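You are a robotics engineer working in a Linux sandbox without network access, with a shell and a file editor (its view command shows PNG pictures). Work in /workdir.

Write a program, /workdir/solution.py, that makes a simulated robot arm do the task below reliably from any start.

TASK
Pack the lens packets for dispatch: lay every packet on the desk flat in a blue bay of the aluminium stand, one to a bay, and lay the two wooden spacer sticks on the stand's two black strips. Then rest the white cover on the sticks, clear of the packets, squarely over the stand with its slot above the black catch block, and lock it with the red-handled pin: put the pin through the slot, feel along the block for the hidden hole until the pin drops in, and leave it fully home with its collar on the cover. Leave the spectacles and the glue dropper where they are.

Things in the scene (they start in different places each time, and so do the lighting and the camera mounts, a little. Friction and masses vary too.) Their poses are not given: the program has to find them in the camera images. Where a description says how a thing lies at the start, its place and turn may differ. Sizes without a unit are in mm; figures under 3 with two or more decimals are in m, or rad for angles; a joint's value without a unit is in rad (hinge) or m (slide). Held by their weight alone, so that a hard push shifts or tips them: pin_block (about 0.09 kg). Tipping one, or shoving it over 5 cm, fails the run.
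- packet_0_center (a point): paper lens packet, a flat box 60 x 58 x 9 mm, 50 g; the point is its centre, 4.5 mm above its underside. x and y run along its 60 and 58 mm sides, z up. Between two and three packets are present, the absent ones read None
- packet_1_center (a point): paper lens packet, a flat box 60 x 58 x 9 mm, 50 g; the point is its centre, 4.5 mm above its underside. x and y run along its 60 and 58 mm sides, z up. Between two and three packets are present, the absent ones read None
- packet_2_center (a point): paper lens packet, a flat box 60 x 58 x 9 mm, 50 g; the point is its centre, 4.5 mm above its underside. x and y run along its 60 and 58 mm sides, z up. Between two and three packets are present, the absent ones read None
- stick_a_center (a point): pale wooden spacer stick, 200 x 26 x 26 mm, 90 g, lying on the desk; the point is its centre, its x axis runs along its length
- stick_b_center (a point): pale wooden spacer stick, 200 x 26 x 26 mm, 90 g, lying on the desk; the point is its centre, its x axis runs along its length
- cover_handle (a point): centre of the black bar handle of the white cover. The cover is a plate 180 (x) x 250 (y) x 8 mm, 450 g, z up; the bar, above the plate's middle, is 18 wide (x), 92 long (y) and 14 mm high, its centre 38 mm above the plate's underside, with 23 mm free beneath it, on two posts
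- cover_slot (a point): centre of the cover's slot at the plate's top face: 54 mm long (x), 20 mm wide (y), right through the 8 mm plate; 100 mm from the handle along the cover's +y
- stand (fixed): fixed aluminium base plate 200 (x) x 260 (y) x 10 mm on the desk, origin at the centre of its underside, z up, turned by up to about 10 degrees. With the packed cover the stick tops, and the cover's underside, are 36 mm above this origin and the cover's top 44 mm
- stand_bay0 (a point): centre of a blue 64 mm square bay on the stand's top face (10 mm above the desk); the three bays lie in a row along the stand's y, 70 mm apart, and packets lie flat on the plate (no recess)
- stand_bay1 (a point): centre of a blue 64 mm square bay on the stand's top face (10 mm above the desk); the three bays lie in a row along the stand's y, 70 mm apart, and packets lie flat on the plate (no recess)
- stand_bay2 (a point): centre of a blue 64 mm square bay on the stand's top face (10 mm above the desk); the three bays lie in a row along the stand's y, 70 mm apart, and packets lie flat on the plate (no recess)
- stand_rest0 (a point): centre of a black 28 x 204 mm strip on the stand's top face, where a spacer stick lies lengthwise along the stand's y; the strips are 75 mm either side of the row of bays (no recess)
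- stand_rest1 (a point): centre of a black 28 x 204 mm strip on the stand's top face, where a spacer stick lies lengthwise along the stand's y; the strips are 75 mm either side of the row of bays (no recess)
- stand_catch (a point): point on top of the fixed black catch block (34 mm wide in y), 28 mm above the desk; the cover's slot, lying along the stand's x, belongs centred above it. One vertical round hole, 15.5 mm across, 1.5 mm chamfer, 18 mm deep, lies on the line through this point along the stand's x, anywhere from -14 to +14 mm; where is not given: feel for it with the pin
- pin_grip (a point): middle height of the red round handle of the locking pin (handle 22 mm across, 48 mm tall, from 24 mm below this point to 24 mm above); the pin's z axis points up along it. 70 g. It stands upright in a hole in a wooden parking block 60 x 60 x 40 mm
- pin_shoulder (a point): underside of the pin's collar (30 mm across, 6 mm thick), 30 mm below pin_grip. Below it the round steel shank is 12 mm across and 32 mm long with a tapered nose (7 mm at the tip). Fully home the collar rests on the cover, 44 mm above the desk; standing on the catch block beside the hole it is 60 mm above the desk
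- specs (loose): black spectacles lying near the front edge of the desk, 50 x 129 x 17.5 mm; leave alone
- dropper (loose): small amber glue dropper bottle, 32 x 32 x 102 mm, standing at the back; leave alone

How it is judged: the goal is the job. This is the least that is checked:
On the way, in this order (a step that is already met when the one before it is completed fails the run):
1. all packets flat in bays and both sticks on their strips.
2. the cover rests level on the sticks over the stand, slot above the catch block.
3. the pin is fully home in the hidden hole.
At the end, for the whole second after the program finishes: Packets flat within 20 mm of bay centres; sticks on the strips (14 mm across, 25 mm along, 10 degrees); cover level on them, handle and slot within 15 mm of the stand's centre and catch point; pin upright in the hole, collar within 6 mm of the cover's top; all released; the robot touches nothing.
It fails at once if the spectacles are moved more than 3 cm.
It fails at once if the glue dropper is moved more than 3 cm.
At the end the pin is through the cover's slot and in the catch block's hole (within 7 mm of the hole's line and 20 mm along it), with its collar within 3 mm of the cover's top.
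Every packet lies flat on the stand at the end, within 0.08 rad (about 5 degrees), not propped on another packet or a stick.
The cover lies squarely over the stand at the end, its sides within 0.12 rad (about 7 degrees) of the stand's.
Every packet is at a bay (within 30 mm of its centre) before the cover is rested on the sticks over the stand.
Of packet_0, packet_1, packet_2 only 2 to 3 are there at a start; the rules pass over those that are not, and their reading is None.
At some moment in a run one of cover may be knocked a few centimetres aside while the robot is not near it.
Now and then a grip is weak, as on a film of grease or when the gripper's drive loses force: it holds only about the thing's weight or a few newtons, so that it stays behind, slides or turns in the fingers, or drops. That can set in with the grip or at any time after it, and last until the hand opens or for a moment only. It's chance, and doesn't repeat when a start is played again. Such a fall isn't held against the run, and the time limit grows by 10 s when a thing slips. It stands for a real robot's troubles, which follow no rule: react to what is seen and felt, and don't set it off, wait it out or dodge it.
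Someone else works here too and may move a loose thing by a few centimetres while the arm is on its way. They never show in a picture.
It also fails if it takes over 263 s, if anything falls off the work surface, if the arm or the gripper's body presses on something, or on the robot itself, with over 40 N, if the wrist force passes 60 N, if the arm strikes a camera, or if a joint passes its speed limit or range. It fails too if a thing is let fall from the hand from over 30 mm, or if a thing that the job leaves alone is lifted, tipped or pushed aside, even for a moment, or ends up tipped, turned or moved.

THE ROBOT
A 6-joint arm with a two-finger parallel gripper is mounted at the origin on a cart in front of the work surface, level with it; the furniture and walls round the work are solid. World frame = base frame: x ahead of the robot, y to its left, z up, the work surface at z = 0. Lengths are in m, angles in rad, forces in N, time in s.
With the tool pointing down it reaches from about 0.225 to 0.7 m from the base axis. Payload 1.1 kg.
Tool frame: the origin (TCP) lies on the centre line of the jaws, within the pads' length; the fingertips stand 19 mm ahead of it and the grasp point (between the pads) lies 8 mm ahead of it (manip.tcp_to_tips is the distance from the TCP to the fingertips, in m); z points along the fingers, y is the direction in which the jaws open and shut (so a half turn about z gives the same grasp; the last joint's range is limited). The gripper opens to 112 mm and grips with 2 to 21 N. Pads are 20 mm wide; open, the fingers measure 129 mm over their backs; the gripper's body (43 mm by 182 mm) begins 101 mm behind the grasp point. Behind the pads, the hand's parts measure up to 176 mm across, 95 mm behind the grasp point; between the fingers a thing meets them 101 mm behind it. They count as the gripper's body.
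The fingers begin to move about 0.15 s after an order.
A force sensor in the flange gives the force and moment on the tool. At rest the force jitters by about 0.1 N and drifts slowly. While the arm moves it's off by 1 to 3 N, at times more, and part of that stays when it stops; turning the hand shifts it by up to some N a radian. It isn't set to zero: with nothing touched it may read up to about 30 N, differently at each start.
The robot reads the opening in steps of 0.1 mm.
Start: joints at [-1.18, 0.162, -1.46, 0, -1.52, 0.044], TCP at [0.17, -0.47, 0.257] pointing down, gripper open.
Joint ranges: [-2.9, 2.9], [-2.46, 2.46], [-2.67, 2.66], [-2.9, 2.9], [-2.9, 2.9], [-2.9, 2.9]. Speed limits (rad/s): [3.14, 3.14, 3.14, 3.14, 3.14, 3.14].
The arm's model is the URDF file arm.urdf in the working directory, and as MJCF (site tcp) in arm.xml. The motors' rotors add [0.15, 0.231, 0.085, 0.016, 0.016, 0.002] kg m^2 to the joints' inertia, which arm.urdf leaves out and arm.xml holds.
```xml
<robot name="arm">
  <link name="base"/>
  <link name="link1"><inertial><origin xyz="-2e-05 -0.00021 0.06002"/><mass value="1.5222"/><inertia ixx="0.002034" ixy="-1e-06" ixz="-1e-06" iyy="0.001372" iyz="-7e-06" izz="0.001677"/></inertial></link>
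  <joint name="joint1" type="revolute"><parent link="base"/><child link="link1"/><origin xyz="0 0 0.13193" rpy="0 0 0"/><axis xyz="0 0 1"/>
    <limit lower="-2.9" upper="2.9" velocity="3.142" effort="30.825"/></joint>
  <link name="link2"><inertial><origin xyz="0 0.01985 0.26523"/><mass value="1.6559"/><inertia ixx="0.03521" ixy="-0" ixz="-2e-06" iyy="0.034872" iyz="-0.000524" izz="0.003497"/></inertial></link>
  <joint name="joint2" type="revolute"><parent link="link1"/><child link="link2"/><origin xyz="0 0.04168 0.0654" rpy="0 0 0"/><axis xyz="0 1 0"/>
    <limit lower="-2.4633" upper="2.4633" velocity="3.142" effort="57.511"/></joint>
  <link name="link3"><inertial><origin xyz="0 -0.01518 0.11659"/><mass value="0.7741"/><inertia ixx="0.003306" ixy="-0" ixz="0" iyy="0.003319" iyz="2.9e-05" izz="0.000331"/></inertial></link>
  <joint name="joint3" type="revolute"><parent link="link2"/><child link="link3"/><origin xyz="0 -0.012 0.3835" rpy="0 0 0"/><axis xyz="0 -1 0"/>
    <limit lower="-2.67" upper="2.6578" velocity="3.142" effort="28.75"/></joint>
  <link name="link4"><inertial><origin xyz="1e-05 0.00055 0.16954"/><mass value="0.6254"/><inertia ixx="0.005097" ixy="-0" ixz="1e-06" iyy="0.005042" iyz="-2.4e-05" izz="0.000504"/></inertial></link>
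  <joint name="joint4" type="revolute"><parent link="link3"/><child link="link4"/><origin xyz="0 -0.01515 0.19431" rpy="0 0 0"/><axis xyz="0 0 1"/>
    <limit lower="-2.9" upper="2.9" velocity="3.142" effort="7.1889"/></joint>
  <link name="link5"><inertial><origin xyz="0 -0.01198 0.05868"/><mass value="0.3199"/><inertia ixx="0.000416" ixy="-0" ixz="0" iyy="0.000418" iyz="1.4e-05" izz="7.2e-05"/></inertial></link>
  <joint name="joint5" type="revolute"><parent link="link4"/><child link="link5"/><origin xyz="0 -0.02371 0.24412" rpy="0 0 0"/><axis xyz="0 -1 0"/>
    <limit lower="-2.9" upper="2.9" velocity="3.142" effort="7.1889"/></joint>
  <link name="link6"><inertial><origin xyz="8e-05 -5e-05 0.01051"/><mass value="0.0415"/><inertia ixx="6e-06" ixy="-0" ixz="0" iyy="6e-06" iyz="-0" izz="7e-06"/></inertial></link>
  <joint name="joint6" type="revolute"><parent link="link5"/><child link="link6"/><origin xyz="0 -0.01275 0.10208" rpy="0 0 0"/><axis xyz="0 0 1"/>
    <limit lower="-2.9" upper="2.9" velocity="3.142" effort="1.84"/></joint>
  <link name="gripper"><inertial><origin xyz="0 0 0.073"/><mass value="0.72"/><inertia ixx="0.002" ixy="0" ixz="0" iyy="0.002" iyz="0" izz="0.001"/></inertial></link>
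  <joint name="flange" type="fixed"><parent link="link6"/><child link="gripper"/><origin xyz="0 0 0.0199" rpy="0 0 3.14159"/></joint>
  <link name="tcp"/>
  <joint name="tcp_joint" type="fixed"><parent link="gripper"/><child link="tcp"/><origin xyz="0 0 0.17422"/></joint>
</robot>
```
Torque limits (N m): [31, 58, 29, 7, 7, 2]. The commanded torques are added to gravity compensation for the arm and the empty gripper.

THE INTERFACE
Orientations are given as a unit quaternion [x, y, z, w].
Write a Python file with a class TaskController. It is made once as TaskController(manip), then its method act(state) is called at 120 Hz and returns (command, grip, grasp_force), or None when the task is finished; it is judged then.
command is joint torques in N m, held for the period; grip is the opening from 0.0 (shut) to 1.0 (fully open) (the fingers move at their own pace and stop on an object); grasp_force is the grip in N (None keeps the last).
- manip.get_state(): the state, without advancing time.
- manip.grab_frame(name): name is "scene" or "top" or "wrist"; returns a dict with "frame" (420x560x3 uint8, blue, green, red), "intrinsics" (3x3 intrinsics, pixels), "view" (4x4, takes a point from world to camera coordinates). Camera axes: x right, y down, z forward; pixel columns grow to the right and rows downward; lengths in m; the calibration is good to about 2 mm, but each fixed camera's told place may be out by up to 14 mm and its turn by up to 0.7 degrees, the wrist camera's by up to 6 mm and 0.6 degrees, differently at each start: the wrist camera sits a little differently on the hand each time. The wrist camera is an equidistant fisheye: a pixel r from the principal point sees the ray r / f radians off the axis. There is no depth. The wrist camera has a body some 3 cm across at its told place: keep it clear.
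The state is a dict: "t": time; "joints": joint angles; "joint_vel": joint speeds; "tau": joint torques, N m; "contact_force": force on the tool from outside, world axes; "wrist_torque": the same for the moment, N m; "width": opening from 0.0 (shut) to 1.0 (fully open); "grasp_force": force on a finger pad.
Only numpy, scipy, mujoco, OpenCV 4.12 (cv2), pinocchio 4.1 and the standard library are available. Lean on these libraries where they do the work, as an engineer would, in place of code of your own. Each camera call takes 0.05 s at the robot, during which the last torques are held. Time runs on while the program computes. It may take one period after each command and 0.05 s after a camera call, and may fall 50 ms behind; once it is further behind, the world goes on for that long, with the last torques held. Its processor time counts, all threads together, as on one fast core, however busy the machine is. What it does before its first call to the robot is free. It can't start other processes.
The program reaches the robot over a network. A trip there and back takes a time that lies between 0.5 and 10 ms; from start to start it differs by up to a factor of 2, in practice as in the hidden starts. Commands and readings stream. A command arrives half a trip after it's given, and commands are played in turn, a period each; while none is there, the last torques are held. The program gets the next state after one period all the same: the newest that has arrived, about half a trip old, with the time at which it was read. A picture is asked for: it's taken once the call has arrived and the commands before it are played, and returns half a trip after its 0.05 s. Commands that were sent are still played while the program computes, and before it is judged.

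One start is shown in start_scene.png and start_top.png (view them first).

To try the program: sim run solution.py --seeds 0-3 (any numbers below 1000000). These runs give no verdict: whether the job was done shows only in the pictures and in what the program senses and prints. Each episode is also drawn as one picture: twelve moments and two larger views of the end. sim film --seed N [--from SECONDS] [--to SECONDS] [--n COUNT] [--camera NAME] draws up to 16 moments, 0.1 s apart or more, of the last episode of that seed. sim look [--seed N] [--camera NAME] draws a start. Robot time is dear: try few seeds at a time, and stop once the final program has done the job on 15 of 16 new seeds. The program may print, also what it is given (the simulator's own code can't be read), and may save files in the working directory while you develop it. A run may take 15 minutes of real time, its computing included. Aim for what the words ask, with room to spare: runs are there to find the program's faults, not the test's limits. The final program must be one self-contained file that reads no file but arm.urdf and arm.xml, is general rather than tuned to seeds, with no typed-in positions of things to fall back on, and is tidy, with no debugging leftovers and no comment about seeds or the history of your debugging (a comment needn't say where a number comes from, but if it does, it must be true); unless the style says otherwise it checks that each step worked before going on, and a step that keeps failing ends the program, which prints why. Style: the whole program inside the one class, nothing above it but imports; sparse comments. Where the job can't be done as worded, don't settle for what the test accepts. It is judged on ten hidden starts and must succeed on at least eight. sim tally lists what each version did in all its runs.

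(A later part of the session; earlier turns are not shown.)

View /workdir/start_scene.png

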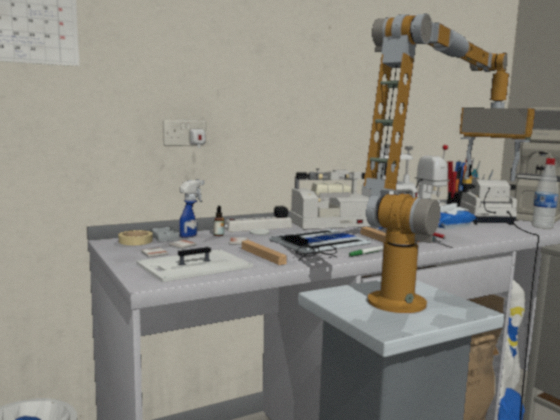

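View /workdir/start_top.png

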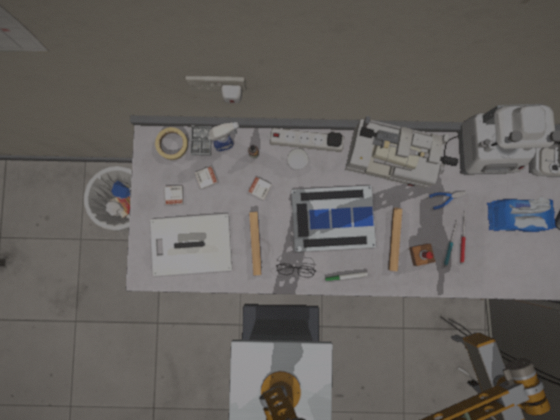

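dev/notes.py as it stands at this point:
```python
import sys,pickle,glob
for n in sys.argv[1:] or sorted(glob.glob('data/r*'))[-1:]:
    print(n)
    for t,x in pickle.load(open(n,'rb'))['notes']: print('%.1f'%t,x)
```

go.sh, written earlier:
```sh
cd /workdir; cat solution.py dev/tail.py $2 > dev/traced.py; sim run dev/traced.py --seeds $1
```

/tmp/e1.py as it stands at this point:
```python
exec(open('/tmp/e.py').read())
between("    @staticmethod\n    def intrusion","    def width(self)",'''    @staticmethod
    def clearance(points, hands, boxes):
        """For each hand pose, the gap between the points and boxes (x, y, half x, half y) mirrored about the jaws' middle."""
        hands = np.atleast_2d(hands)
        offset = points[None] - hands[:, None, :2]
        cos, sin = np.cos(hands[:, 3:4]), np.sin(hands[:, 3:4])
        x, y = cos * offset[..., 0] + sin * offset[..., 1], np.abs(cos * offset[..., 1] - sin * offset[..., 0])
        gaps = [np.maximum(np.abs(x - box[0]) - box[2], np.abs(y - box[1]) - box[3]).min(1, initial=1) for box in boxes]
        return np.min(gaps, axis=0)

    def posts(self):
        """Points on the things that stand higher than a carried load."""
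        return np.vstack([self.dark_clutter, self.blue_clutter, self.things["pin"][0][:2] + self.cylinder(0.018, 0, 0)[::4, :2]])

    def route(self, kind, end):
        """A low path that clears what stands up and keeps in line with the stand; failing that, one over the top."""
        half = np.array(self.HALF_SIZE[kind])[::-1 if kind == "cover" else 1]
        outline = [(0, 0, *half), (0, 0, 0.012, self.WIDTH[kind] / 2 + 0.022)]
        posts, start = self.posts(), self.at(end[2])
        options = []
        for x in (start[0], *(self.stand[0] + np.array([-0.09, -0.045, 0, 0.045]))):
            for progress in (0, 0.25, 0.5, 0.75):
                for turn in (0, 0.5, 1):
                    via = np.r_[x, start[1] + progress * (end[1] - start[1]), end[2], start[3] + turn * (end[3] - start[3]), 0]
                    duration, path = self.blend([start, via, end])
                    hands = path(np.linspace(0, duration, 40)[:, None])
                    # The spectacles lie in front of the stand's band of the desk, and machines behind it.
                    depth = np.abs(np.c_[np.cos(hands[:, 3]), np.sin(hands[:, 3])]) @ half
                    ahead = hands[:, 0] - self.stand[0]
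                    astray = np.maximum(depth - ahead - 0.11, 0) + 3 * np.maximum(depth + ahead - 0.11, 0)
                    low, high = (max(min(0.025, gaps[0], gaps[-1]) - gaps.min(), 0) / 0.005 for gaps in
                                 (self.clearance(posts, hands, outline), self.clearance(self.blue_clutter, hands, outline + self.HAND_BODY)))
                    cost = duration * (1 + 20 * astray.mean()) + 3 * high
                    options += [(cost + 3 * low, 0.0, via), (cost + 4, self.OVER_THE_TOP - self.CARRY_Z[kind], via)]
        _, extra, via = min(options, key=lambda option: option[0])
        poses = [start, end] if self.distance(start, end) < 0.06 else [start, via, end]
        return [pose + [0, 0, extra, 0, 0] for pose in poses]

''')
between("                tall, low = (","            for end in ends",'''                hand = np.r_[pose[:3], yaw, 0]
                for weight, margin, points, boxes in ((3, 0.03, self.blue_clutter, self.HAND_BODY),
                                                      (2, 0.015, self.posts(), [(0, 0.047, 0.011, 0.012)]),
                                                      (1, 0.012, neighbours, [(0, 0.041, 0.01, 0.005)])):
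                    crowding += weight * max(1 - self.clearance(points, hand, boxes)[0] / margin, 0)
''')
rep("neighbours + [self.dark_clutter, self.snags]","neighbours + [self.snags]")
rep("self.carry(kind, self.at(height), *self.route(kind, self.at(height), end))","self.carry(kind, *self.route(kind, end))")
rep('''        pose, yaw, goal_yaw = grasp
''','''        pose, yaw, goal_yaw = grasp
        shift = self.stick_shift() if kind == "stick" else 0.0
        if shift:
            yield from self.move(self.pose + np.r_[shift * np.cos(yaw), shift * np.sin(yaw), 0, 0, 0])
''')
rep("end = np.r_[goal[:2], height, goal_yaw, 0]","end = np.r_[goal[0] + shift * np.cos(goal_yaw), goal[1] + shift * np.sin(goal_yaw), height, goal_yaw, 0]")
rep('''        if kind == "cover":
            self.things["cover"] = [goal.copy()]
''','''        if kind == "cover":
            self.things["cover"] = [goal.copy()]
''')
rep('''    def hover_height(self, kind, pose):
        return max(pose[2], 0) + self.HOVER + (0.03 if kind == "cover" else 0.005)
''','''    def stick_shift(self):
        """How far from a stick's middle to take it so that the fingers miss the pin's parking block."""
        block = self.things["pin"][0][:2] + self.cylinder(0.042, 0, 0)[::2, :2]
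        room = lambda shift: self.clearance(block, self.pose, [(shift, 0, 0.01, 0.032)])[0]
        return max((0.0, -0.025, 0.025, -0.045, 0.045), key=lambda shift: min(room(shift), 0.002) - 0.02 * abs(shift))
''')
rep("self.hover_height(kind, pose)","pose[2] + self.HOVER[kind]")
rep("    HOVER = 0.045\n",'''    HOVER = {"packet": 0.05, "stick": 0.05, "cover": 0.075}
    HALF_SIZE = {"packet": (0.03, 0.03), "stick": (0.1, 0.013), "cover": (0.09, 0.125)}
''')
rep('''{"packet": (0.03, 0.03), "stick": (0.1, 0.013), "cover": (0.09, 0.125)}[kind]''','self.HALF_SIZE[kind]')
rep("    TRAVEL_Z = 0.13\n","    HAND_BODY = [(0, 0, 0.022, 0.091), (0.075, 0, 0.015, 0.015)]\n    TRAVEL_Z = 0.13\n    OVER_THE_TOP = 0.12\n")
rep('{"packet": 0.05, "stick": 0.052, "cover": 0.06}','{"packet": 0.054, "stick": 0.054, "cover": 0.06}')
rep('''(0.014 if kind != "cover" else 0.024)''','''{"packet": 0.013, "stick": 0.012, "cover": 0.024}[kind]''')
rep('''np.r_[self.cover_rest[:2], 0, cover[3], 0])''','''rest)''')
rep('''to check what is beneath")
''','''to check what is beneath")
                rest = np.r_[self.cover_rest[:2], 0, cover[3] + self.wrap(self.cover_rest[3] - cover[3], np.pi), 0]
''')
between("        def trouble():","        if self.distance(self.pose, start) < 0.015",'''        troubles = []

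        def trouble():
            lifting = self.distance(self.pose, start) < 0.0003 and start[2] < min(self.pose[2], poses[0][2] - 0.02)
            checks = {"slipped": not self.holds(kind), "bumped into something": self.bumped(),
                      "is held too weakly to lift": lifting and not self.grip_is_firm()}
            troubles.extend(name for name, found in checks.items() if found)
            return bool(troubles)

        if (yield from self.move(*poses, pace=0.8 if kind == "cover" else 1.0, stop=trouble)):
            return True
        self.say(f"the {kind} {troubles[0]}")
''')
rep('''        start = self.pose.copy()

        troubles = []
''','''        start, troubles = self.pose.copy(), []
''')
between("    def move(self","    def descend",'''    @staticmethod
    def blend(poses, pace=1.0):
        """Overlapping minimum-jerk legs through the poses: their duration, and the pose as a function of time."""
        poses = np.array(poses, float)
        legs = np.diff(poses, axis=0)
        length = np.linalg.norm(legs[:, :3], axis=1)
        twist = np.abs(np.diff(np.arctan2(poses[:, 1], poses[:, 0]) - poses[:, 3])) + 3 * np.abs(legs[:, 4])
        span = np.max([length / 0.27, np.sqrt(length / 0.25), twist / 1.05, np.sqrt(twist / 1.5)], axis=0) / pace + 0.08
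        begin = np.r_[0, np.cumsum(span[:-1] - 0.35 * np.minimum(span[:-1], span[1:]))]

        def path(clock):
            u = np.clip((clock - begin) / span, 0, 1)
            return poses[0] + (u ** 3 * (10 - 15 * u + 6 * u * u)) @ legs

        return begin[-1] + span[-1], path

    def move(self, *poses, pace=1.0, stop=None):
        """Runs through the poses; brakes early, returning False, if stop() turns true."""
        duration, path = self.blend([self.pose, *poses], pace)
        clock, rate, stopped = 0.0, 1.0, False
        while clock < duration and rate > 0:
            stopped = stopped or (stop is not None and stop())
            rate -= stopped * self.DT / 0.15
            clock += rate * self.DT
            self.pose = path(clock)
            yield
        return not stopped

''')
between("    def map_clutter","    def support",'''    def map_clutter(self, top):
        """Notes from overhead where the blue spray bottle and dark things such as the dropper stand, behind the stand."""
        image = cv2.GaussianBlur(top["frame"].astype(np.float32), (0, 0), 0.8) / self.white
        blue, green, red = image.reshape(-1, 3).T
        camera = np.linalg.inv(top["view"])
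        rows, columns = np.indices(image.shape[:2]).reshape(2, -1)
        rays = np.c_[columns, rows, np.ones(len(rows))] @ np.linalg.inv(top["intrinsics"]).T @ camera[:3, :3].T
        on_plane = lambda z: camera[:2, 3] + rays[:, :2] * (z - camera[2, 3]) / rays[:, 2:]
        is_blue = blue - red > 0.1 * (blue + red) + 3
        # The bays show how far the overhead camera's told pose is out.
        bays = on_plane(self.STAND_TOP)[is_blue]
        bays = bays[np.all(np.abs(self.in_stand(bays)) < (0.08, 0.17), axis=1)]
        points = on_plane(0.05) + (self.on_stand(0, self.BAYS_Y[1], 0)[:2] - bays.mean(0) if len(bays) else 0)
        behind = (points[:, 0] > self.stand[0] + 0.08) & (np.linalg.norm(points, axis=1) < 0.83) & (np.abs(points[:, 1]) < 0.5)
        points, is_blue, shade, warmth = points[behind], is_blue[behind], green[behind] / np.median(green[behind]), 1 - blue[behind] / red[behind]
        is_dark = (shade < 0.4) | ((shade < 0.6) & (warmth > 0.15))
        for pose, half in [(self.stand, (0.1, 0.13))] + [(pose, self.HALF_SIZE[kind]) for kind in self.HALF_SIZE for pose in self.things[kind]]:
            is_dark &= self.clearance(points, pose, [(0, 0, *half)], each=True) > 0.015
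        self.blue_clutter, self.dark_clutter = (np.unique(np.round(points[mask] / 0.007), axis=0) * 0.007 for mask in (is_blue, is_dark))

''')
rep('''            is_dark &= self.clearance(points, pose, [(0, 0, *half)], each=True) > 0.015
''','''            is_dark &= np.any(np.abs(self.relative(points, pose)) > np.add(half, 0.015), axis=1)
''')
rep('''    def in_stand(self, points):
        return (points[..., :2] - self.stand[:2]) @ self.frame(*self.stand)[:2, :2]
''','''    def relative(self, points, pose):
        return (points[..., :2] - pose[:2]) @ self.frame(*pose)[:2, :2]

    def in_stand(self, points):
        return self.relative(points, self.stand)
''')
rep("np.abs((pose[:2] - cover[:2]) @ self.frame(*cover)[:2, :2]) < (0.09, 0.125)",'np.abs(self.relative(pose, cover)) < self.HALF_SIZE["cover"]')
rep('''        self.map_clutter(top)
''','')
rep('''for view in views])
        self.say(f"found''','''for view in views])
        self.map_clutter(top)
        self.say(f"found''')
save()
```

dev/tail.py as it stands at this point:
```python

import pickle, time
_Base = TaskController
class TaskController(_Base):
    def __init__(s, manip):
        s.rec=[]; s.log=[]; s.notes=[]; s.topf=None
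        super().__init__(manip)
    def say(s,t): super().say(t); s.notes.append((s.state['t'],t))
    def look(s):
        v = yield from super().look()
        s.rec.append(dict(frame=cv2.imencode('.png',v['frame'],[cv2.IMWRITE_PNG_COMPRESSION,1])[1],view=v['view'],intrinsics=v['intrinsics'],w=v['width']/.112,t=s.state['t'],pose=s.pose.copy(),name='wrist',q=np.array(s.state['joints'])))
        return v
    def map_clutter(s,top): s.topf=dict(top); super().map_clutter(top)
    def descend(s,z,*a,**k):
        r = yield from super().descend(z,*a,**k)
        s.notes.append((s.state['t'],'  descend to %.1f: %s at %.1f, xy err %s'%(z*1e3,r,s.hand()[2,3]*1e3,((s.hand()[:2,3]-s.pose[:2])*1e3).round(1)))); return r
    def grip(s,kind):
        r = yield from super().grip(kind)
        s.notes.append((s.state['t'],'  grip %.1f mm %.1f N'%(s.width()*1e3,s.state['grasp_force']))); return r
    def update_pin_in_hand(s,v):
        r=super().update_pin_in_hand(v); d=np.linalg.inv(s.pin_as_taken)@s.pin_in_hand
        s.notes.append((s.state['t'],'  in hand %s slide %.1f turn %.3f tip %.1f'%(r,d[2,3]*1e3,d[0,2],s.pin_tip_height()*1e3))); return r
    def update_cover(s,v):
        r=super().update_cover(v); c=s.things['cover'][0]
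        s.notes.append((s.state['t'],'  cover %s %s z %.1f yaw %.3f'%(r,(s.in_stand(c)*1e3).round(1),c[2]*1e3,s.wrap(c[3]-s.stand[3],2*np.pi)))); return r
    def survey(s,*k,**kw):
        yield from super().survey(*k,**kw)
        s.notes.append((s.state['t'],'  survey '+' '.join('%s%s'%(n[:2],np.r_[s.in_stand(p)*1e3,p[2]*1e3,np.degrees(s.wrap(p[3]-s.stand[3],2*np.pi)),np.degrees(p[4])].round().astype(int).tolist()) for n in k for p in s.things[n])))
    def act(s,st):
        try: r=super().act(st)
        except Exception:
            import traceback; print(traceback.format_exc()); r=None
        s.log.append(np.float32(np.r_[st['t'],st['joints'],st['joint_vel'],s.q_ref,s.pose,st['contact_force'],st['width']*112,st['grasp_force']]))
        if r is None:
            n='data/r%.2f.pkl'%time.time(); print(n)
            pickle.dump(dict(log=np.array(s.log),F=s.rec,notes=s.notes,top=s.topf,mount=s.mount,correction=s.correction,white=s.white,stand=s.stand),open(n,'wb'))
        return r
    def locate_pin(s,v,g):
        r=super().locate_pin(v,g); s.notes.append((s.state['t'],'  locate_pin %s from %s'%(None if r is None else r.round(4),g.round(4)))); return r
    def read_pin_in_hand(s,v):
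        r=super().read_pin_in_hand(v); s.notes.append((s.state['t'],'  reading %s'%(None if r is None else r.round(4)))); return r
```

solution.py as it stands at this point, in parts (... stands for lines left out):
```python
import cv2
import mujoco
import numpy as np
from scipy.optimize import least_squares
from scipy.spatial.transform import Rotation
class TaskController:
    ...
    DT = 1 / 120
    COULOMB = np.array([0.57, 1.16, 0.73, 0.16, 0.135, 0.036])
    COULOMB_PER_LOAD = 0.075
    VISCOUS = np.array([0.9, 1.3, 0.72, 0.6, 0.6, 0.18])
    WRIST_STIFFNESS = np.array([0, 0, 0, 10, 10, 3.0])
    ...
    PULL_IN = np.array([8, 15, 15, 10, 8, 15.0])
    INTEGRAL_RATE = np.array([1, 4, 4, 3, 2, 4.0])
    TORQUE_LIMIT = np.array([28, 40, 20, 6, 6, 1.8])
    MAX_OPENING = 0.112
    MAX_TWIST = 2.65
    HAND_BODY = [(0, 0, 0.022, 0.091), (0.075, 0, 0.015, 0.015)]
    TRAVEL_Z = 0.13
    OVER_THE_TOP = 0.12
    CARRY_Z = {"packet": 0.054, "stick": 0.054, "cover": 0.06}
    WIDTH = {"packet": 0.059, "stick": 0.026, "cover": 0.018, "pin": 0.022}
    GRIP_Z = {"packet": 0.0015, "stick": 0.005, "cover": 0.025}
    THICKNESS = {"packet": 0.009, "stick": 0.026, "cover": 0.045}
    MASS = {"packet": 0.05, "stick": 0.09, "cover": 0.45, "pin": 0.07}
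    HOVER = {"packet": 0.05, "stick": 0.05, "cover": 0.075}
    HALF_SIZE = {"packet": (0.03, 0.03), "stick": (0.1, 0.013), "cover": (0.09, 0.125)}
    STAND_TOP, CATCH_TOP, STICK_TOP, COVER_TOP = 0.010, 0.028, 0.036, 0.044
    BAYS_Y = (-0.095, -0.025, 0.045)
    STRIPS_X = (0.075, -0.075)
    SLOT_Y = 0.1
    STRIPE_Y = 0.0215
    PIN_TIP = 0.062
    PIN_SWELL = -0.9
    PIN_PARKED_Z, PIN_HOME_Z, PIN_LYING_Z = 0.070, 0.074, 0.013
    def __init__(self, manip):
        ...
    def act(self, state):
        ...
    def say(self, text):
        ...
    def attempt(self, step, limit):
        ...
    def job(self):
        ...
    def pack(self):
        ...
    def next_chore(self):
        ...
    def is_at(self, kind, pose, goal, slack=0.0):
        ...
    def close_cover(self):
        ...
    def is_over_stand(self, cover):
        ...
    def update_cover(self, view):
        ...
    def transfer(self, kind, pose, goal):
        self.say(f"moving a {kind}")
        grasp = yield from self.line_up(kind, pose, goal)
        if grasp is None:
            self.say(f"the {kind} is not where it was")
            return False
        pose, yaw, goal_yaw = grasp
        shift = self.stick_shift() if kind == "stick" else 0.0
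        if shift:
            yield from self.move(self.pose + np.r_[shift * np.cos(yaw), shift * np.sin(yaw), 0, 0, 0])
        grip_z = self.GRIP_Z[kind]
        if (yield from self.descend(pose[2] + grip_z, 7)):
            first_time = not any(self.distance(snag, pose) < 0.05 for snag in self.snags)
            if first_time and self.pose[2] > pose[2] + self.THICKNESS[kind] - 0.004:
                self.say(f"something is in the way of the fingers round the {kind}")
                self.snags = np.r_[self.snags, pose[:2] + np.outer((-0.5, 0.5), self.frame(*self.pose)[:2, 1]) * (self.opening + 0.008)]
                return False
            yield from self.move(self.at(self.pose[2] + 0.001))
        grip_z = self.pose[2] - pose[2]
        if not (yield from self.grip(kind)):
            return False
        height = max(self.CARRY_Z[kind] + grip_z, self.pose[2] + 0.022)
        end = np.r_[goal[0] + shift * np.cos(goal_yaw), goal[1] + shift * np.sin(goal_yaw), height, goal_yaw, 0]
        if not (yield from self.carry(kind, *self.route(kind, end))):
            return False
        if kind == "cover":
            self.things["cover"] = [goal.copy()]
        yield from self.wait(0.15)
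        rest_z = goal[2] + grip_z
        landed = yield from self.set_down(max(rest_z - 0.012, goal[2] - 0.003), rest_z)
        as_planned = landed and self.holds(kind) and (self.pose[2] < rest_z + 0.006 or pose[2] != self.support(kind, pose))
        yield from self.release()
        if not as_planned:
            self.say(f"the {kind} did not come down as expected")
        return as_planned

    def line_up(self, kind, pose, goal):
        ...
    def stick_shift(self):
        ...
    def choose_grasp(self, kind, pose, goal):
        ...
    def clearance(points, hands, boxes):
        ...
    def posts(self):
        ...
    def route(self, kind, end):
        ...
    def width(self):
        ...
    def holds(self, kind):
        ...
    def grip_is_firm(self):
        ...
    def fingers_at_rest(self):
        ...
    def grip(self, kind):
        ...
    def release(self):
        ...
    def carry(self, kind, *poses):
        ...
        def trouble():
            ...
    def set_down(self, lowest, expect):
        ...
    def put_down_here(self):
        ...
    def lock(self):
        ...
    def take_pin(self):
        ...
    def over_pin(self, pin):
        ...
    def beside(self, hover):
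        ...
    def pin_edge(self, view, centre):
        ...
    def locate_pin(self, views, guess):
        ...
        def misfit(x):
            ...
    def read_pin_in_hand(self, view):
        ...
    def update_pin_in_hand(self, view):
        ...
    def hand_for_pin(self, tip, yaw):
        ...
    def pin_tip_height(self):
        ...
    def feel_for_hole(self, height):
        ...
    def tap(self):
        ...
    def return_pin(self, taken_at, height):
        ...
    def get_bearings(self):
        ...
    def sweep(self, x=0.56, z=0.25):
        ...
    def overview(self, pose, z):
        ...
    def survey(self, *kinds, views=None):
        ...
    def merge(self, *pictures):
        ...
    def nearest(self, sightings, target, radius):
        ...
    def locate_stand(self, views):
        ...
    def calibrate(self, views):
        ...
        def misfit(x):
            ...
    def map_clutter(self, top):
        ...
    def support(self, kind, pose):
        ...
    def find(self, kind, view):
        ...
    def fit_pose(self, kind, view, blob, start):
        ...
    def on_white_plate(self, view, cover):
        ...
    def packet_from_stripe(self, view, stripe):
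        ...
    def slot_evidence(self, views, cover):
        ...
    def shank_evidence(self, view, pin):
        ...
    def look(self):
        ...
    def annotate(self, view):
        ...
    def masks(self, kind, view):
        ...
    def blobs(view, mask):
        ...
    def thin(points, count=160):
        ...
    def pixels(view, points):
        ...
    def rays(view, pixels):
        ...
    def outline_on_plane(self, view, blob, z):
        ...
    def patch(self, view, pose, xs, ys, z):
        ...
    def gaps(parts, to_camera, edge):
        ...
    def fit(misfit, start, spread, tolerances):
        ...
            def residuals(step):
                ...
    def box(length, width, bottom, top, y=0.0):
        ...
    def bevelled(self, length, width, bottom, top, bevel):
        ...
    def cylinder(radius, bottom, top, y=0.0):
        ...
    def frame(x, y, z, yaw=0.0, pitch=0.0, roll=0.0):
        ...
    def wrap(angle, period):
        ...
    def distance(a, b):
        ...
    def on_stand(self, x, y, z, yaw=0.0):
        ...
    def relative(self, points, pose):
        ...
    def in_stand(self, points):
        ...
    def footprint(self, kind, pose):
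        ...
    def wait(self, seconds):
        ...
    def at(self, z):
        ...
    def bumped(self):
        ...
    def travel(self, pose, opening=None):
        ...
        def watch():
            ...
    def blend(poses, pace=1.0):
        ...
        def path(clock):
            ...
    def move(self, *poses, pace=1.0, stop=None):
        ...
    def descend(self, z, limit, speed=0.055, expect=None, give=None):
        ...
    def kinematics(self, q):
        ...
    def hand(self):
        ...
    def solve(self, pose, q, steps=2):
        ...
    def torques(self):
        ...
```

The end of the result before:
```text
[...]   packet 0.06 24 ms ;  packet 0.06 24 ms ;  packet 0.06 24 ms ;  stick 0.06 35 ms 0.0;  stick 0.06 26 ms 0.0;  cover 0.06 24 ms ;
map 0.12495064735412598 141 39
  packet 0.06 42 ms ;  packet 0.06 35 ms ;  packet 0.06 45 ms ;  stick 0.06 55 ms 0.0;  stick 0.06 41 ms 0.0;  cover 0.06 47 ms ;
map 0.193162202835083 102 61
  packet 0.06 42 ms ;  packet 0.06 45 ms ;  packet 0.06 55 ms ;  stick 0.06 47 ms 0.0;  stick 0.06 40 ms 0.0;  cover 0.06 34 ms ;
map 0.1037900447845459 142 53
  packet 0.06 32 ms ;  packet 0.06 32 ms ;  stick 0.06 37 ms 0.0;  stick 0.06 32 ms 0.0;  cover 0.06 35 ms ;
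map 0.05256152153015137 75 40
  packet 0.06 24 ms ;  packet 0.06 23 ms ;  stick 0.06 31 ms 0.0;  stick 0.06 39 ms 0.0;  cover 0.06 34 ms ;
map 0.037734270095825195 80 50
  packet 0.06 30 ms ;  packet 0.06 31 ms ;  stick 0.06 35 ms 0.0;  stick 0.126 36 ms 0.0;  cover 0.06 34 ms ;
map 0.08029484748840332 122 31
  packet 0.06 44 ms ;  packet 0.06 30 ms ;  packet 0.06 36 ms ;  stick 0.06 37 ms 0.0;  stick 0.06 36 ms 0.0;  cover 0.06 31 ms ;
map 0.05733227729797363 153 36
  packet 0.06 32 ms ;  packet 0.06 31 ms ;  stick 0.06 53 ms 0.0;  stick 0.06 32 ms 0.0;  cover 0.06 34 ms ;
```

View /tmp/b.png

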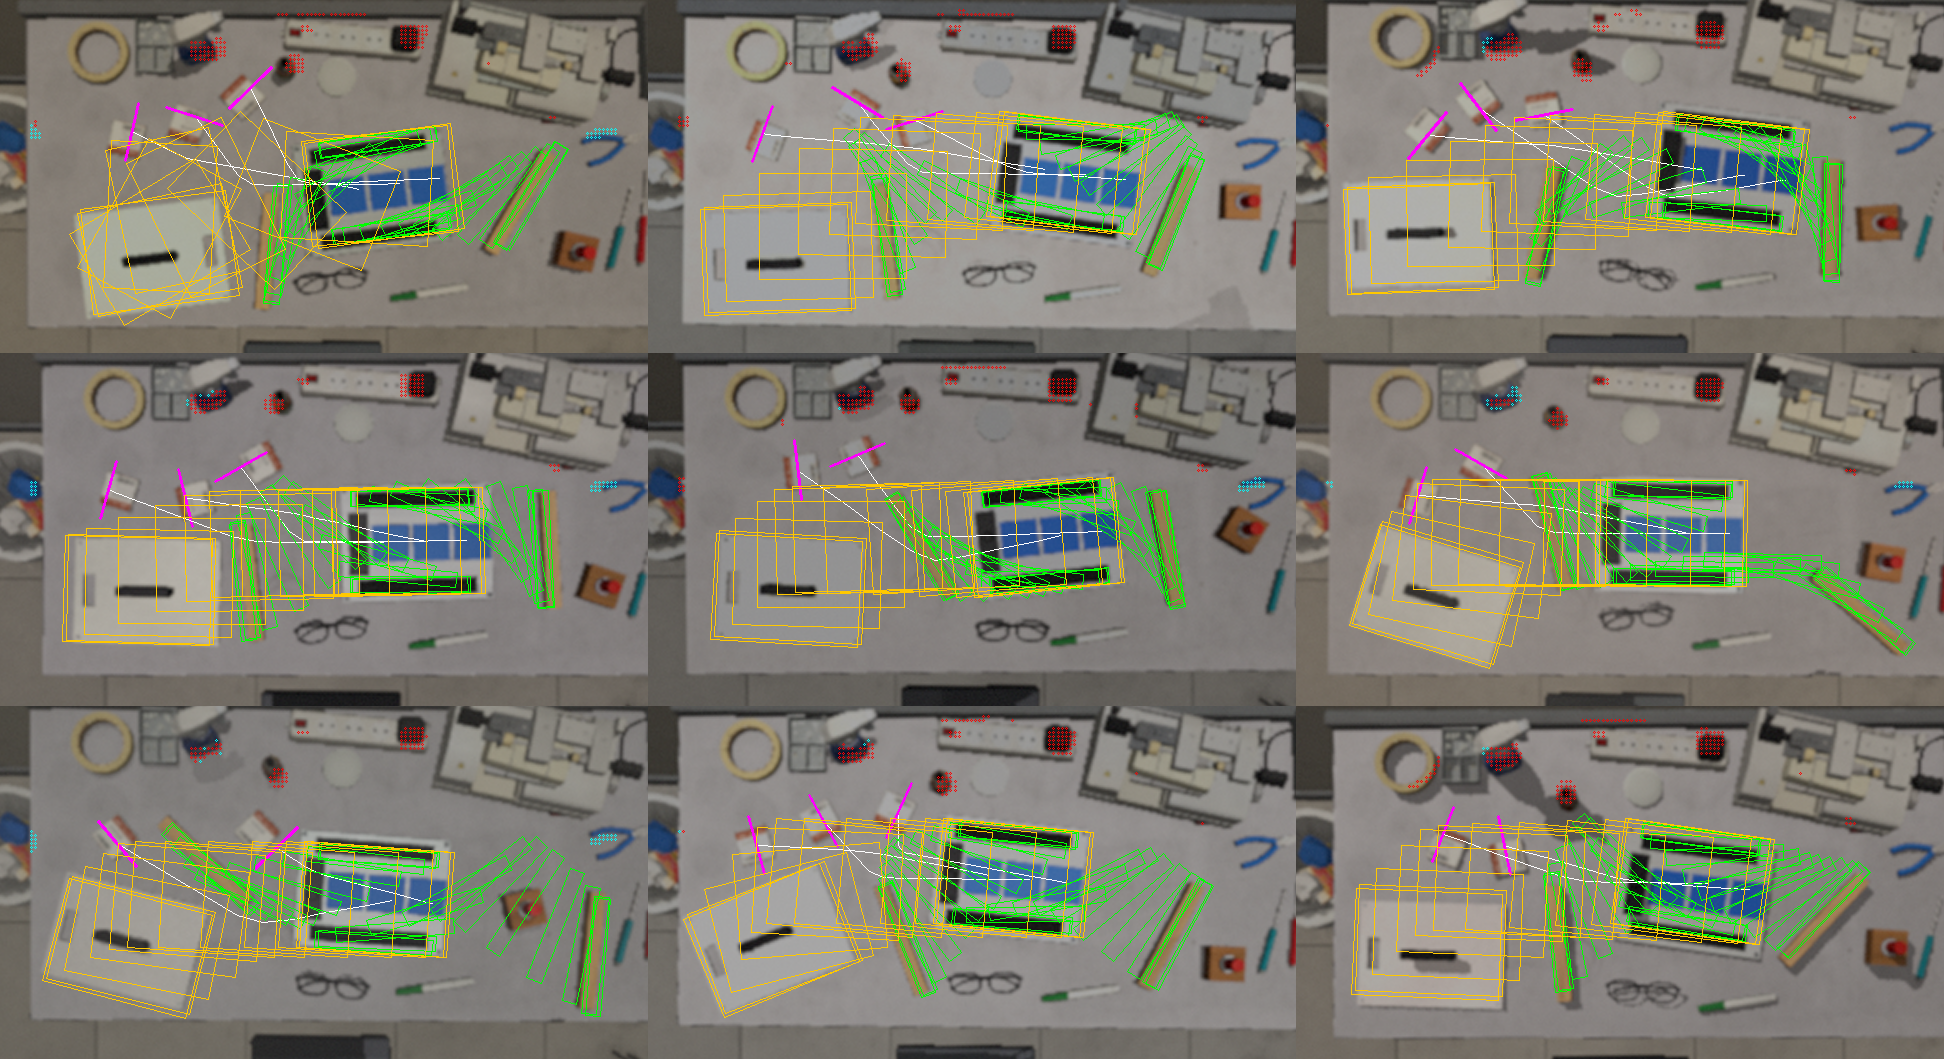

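```bash
cd /workdir; cat > /tmp/e1.py <<'EOF'
exec(open('/tmp/e.py').read())
rep('''                    cost = duration * (1 + 20 * astray.mean()) + 3 * high
''','''                    overreach = (depth + ahead).max() - (depth + ahead)[[0, -1]].max()
                    cost = duration * (1 + 20 * astray.mean()) + 50 * overreach + 3 * high
''')
rep('''            for progress in (0, 0.25, 0.5, 0.75):
''','''            for progress in (0, 0.25, 0.5, 0.75):
                yield
''')
rep('''        if not (yield from self.carry(kind, *self.route(kind, end))):''','''        route = yield from self.route(kind, end)
        if not (yield from self.carry(kind, *route)):''')
save()
s=open('dev/tail.py').read()
s=s.replace("top=s.topf,","top=s.topf,top2=dict(s.manip.grab_frame('top')),")
s+='''    def route(s,kind,end):
        r=yield from super().route(kind,end); s.notes.append((s.state['t'],'  route %s z %.3f'%(kind,r[0][2]))) if r[0][2]>.1 else 0; return r
'''
open('dev/tail.py','w').write(s)
EOF
python /tmp/e1.py; sh dev/go.sh 13,100,110,111,117,118 | grep -v '^    \[\|drawn\|printed'; python dev/notes.py $(ls data/r* | tail -6) | grep -v 'descend to\|grip .* 21.0\|reading\|moving a\|in hand\|fetching\|is seated'
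```

```text
seed 13: ran (101.13 s, 3.71 s of it while the program computed)
  peaks (forces smoothed over 0.04 s; joint_speed as a share of its limit): {'wrist_N': 6.69, 'joint_speed': 0.62}; upsets: ['packet_0 was moved 32 mm at 3.9 s', 'cover knocked at 53.2 s']
    data/r1799221830.27.pkl
seed 100: ran (169.0 s, 7.78 s of it while the program computed)
  peaks (forces smoothed over 0.04 s; joint_speed as a share of its limit): {'wrist_N': 6.46, 'joint_speed': 0.63}; upsets: ['cover knocked at 18.1 s']
    data/r1799221953.21.pkl
seed 110: ran (90.66 s, 3.28 s of it while the program computed)
  peaks (forces smoothed over 0.04 s; joint_speed as a share of its limit): {'wrist_N': 6.85, 'joint_speed': 0.63}; upsets: ['cover knocked at 38.9 s']
    data/r1799221784.55.pkl
seed 111: ran (99.63 s, 3.98 s of it while the program computed)
  peaks (forces smoothed over 0.04 s; joint_speed as a share of its limit): {'wrist_N': 6.44, 'joint_speed': 0.63}; upsets: ['cover knocked at 22.9 s']
    data/r1799221790.32.pkl
seed 117: ran (30.27 s, 1.44 s of it while the program computed)
  peaks (forces smoothed over 0.04 s; joint_speed as a share of its limit): {'wrist_N': 19.04, 'joint_speed': 0.63}; upsets: ['packet_0 was moved 29 mm at 3.5 s']
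    data/r1799221834.67.pkl
seed 118: ran (78.17 s, 2.89 s of it while the program computed)
  peaks (forces smoothed over 0.04 s; joint_speed as a share of its limit): {'wrist_N': 5.24, 'joint_speed': 0.62}; upsets: ['packet_0 was moved 15 mm at 6.6 s', 'cover knocked at 51.4 s']
    data/r1799221918.09.pkl
6 run
data/r1799221784.55.pkl
12.6   survey pa[103, 415, 0, -58, 0] pa[43, 329, 0, 143, 0] pa[-79, 596, 0, -50, 0] st[-144, 227, 0, 175, 0] st[-119, -182, 0, 2, 0] co[-142, 402, 0, -7, 0] pi[-75, -259, 70, 32, 0]
12.6 found 3 packets, both sticks, the cover and the pin
54.0   grip 26.0 mm 24.3 N
63.7   survey pa[0, 44, 10, -89, 0] pa[0, -95, 10, 180, 0] pa[0, -25, 10, -90, 0] st[75, 0, 10, 90, 0] st[-75, 1, 10, 90, 0] co[-132, 363, 0, -7, 0]
63.7 3 packets and both sticks are in place
75.2   cover True [ 0.  -0.6] z 36.0 yaw -0.003
77.4   locate_pin [ 0.4721 -0.4189  0.07    0.3176  0.    ] from [ 0.4721 -0.4189  0.07    0.5258  0.    ]
81.9   cover True [ 0.1 -0.2] z 36.0 yaw -0.002
86.9 the pin dropped in +6 mm along the block
89.1   cover True [-0.  -0.2] z 36.0 yaw -0.002
89.1 done: packed, covered and locked
data/r1799221790.32.pkl
12.6   survey pa[31, 514, 0, -1, 0] pa[93, 274, 0, -155, 0] pa[111, 420, 0, -138, 0] st[-7, 218, 0, 159, 0] st[-149, -257, 0, 82, 0] co[-125, 473, 0, 0, 0] pi[-9, -212, 70, 24, 0]
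12.6 found 3 packets, both sticks, the cover and the pin
35.9 something is in the way of the fingers round the packet
41.9   survey pa[38, 516, 0, -1, 0] pa[0, -96, 10, -180, 0] pa[0, -25, 10, 180, 0] st[-7, 218, 0, 159, 0] st[-149, -256, 0, 82, 0]
72.5   survey pa[0, 45, 10, -90, 0] pa[0, -96, 10, 180, 0] pa[0, -25, 10, -180, 0] st[75, 1, 10, 90, 0] st[-75, -1, 10, 90, 0] co[-80, 515, 0, -1, 0]
72.5 3 packets and both sticks are in place
84.1   cover True [-0.3 -0.4] z 36.0 yaw 0.001
86.3   locate_pin [ 0.4968 -0.4026  0.07    0.8961  0.    ] from [ 0.4971 -0.4025  0.07    0.3103  0.    ]
90.6   cover True [-0.2 -0.1] z 36.0 yaw -0.002
95.7 the pin dropped in +6 mm along the block
97.9   cover True [-0.2 -0.1] z 36.0 yaw 0.001
97.9 done: packed, covered and locked
data/r1799221830.27.pkl
12.4   survey pa[63, 447, 0, -136, 0] pa[75, 176, 0, -132, 0] st[-71, -382, 0, 179, 0] st[32, 287, 0, 51, 0] co[-113, 417, 0, -10, 0] pi[-9, -260, 70, 57, 0]
12.4 found 2 packets, both sticks, the cover and the pin
43.9   route stick z 0.125
55.6   survey pa[0, -25, 10, 180, 0] pa[0, -96, 10, -90, 0] st[75, -1, 10, 90, 0] st[-74, 0, 10, 90, 0] co[-95, 380, 0, -11, 0]
55.6 2 packets and both sticks are in place
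60.4 the cover slipped
66.3   survey co[-96, 380, 0, -11, 0]
70.7   survey pa[0, -25, 10, 180, 0] pa[0, -96, 10, -90, 0] st[75, -1, 10, 90, 0] st[-75, 0, 10, 90, 0] co[-95, 380, 0, -10, 0]
70.7 2 packets and both sticks are in place
81.4   cover True [ 0.1 -1.6] z 36.0 yaw -0.001
83.7   locate_pin [ 0.4931 -0.3502  0.07    1.0985  0.    ] from [ 0.4934 -0.3501  0.07    0.9309  0.    ]
88.2   cover True [ 0.1 -1.2] z 36.0 yaw 0.001
97.3 the pin dropped in -12 mm along the block
99.5   cover True [ 0.2 -1.6] z 36.0 yaw 0.002
99.5 done: packed, covered and locked
data/r1799221834.67.pkl
12.2   survey pa[18, 557, 0, -1, 0] pa[115, 360, 0, -67, 0] pa[64, 241, 0, 128, 0] st[-67, 269, 0, 21, 0] st[-88, -188, 0, 177, 0] co[-126, 456, 0, 7, 0] pi[-160, -256, 70, 18, 0]
12.2 found 3 packets, both sticks, the cover and the pin
24.2 the hand bumped into something
25.8 the hand bumped into something
27.4 the hand bumped into something
28.9 giving up: could not move freely in 3 tries
data/r1799221918.09.pkl
12.3   survey pa[78, 369, 0, -156, 0] pa[75, 266, 0, -54, 0] st[-17, -201, 0, 172, 0] st[-76, 214, 0, 9, 0] co[-102, 455, 0, 65, 0] pi[-94, -333, 70, 31, 0]
12.3 found 2 packets, both sticks, the cover and the pin
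52.6   survey pa[0, -25, 10, -90, 0] pa[0, -96, 10, -91, 0] st[76, 2, 10, 90, 0] st[-74, 0, 10, 90, 0] co[-128, 513, 0, 66, 0]
52.6 2 packets and both sticks are in place
63.4   cover True [-0.1  0.3] z 36.0 yaw 0.000
65.8   locate_pin [ 0.4155 -0.4478  0.07    0.7764  0.    ] from [ 0.4157 -0.4479  0.07    0.4636  0.    ]
70.6   cover True [-0.1  0.8] z 36.0 yaw -0.005
74.4 the pin dropped in +0 mm along the block
76.6   cover True [-0.1  0.3] z 36.0 yaw -0.003
76.6 done: packed, covered and locked
data/r1799221953.21.pkl
12.7   survey pa[102, 331, 0, 81, 0] pa[-14, 202, 0, -93, 0] st[-127, 263, 0, 15, 0] st[-9, -227, 0, 11, 0] co[-64, 475, 0, -154, 0] pi[5, -322, 70, 56, 0]
12.7 found 2 packets, both sticks, the cover and the pin
51.7   survey pa[0, -25, 10, 90, 0] pa[0, -96, 10, -90, 0] st[75, 0, 10, 90, 0] st[-75, 1, 10, 90, 0] co[-29, 483, 0, -154, 0]
51.7 2 packets and both sticks are in place
64.1   cover True [-0.3 -1.5] z 36.0 yaw -0.002
66.5   locate_pin [ 0.4805 -0.4583  0.07    0.8933  0.    ] from [ 0.4809 -0.458   0.07    0.838   0.    ]
71.3   cover True [-0.2 -1. ] z 36.0 yaw 0.005
77.7 the pin dropped in +12 mm along the block
79.9 the pin is not home
84.9   survey pi[14, 99, 74, 41, 0] co[0, -1, 36, 0, 0]
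88.4   locate_pin [ 0.5465 -0.0408  0.0744  0.859   0.    ] from [ 0.5469 -0.0415  0.074   0.5821  0.    ]
92.1   cover True [-0.2 -1.2] z 36.0 yaw 0.005
98.5 the pin dropped in +12 mm along the block
100.7 the pin is not home
105.6   survey pi[12, 99, 74, 86, 0] co[0, -2, 36, -1, 0]
109.0   locate_pin [ 0.5448 -0.0405  0.0743  0.6271  0.    ] from [ 0.5452 -0.0412  0.074   1.361   0.    ]
112.7   cover True [-0.2 -1. ] z 36.0 yaw 0.005
119.0 the pin dropped in +12 mm along the block
121.2 the pin is not home
126.1   survey pi[13, 98, 74, 56, 0] co[0, -1, 36, -1, 0]
129.1   locate_pin [ 0.5456 -0.0417  0.0744  0.9018  0.    ] from [ 0.546  -0.0423  0.074   0.8425  0.    ]
132.9   cover True [-0.2 -1.1] z 36.0 yaw 0.005
139.2 the pin dropped in +12 mm along the block
141.5 the pin is not home
146.4   survey pi[13, 99, 74, 41, 0] co[0, -1, 36, -1, 0]
149.6   locate_pin [ 0.5455 -0.0407  0.0744  0.7452  0.    ] from [ 0.5459 -0.0414  0.074   0.5782  0.    ]
153.3   cover True [-0.2 -1. ] z 36.0 yaw 0.005
159.7 the pin dropped in +12 mm along the block
161.9 the pin is not home
166.8   survey pi[12, 99, 74, 41, 0] co[0, -1, 36, -1, 0]
166.8 giving up: could not lock the cover in 5 tries
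```

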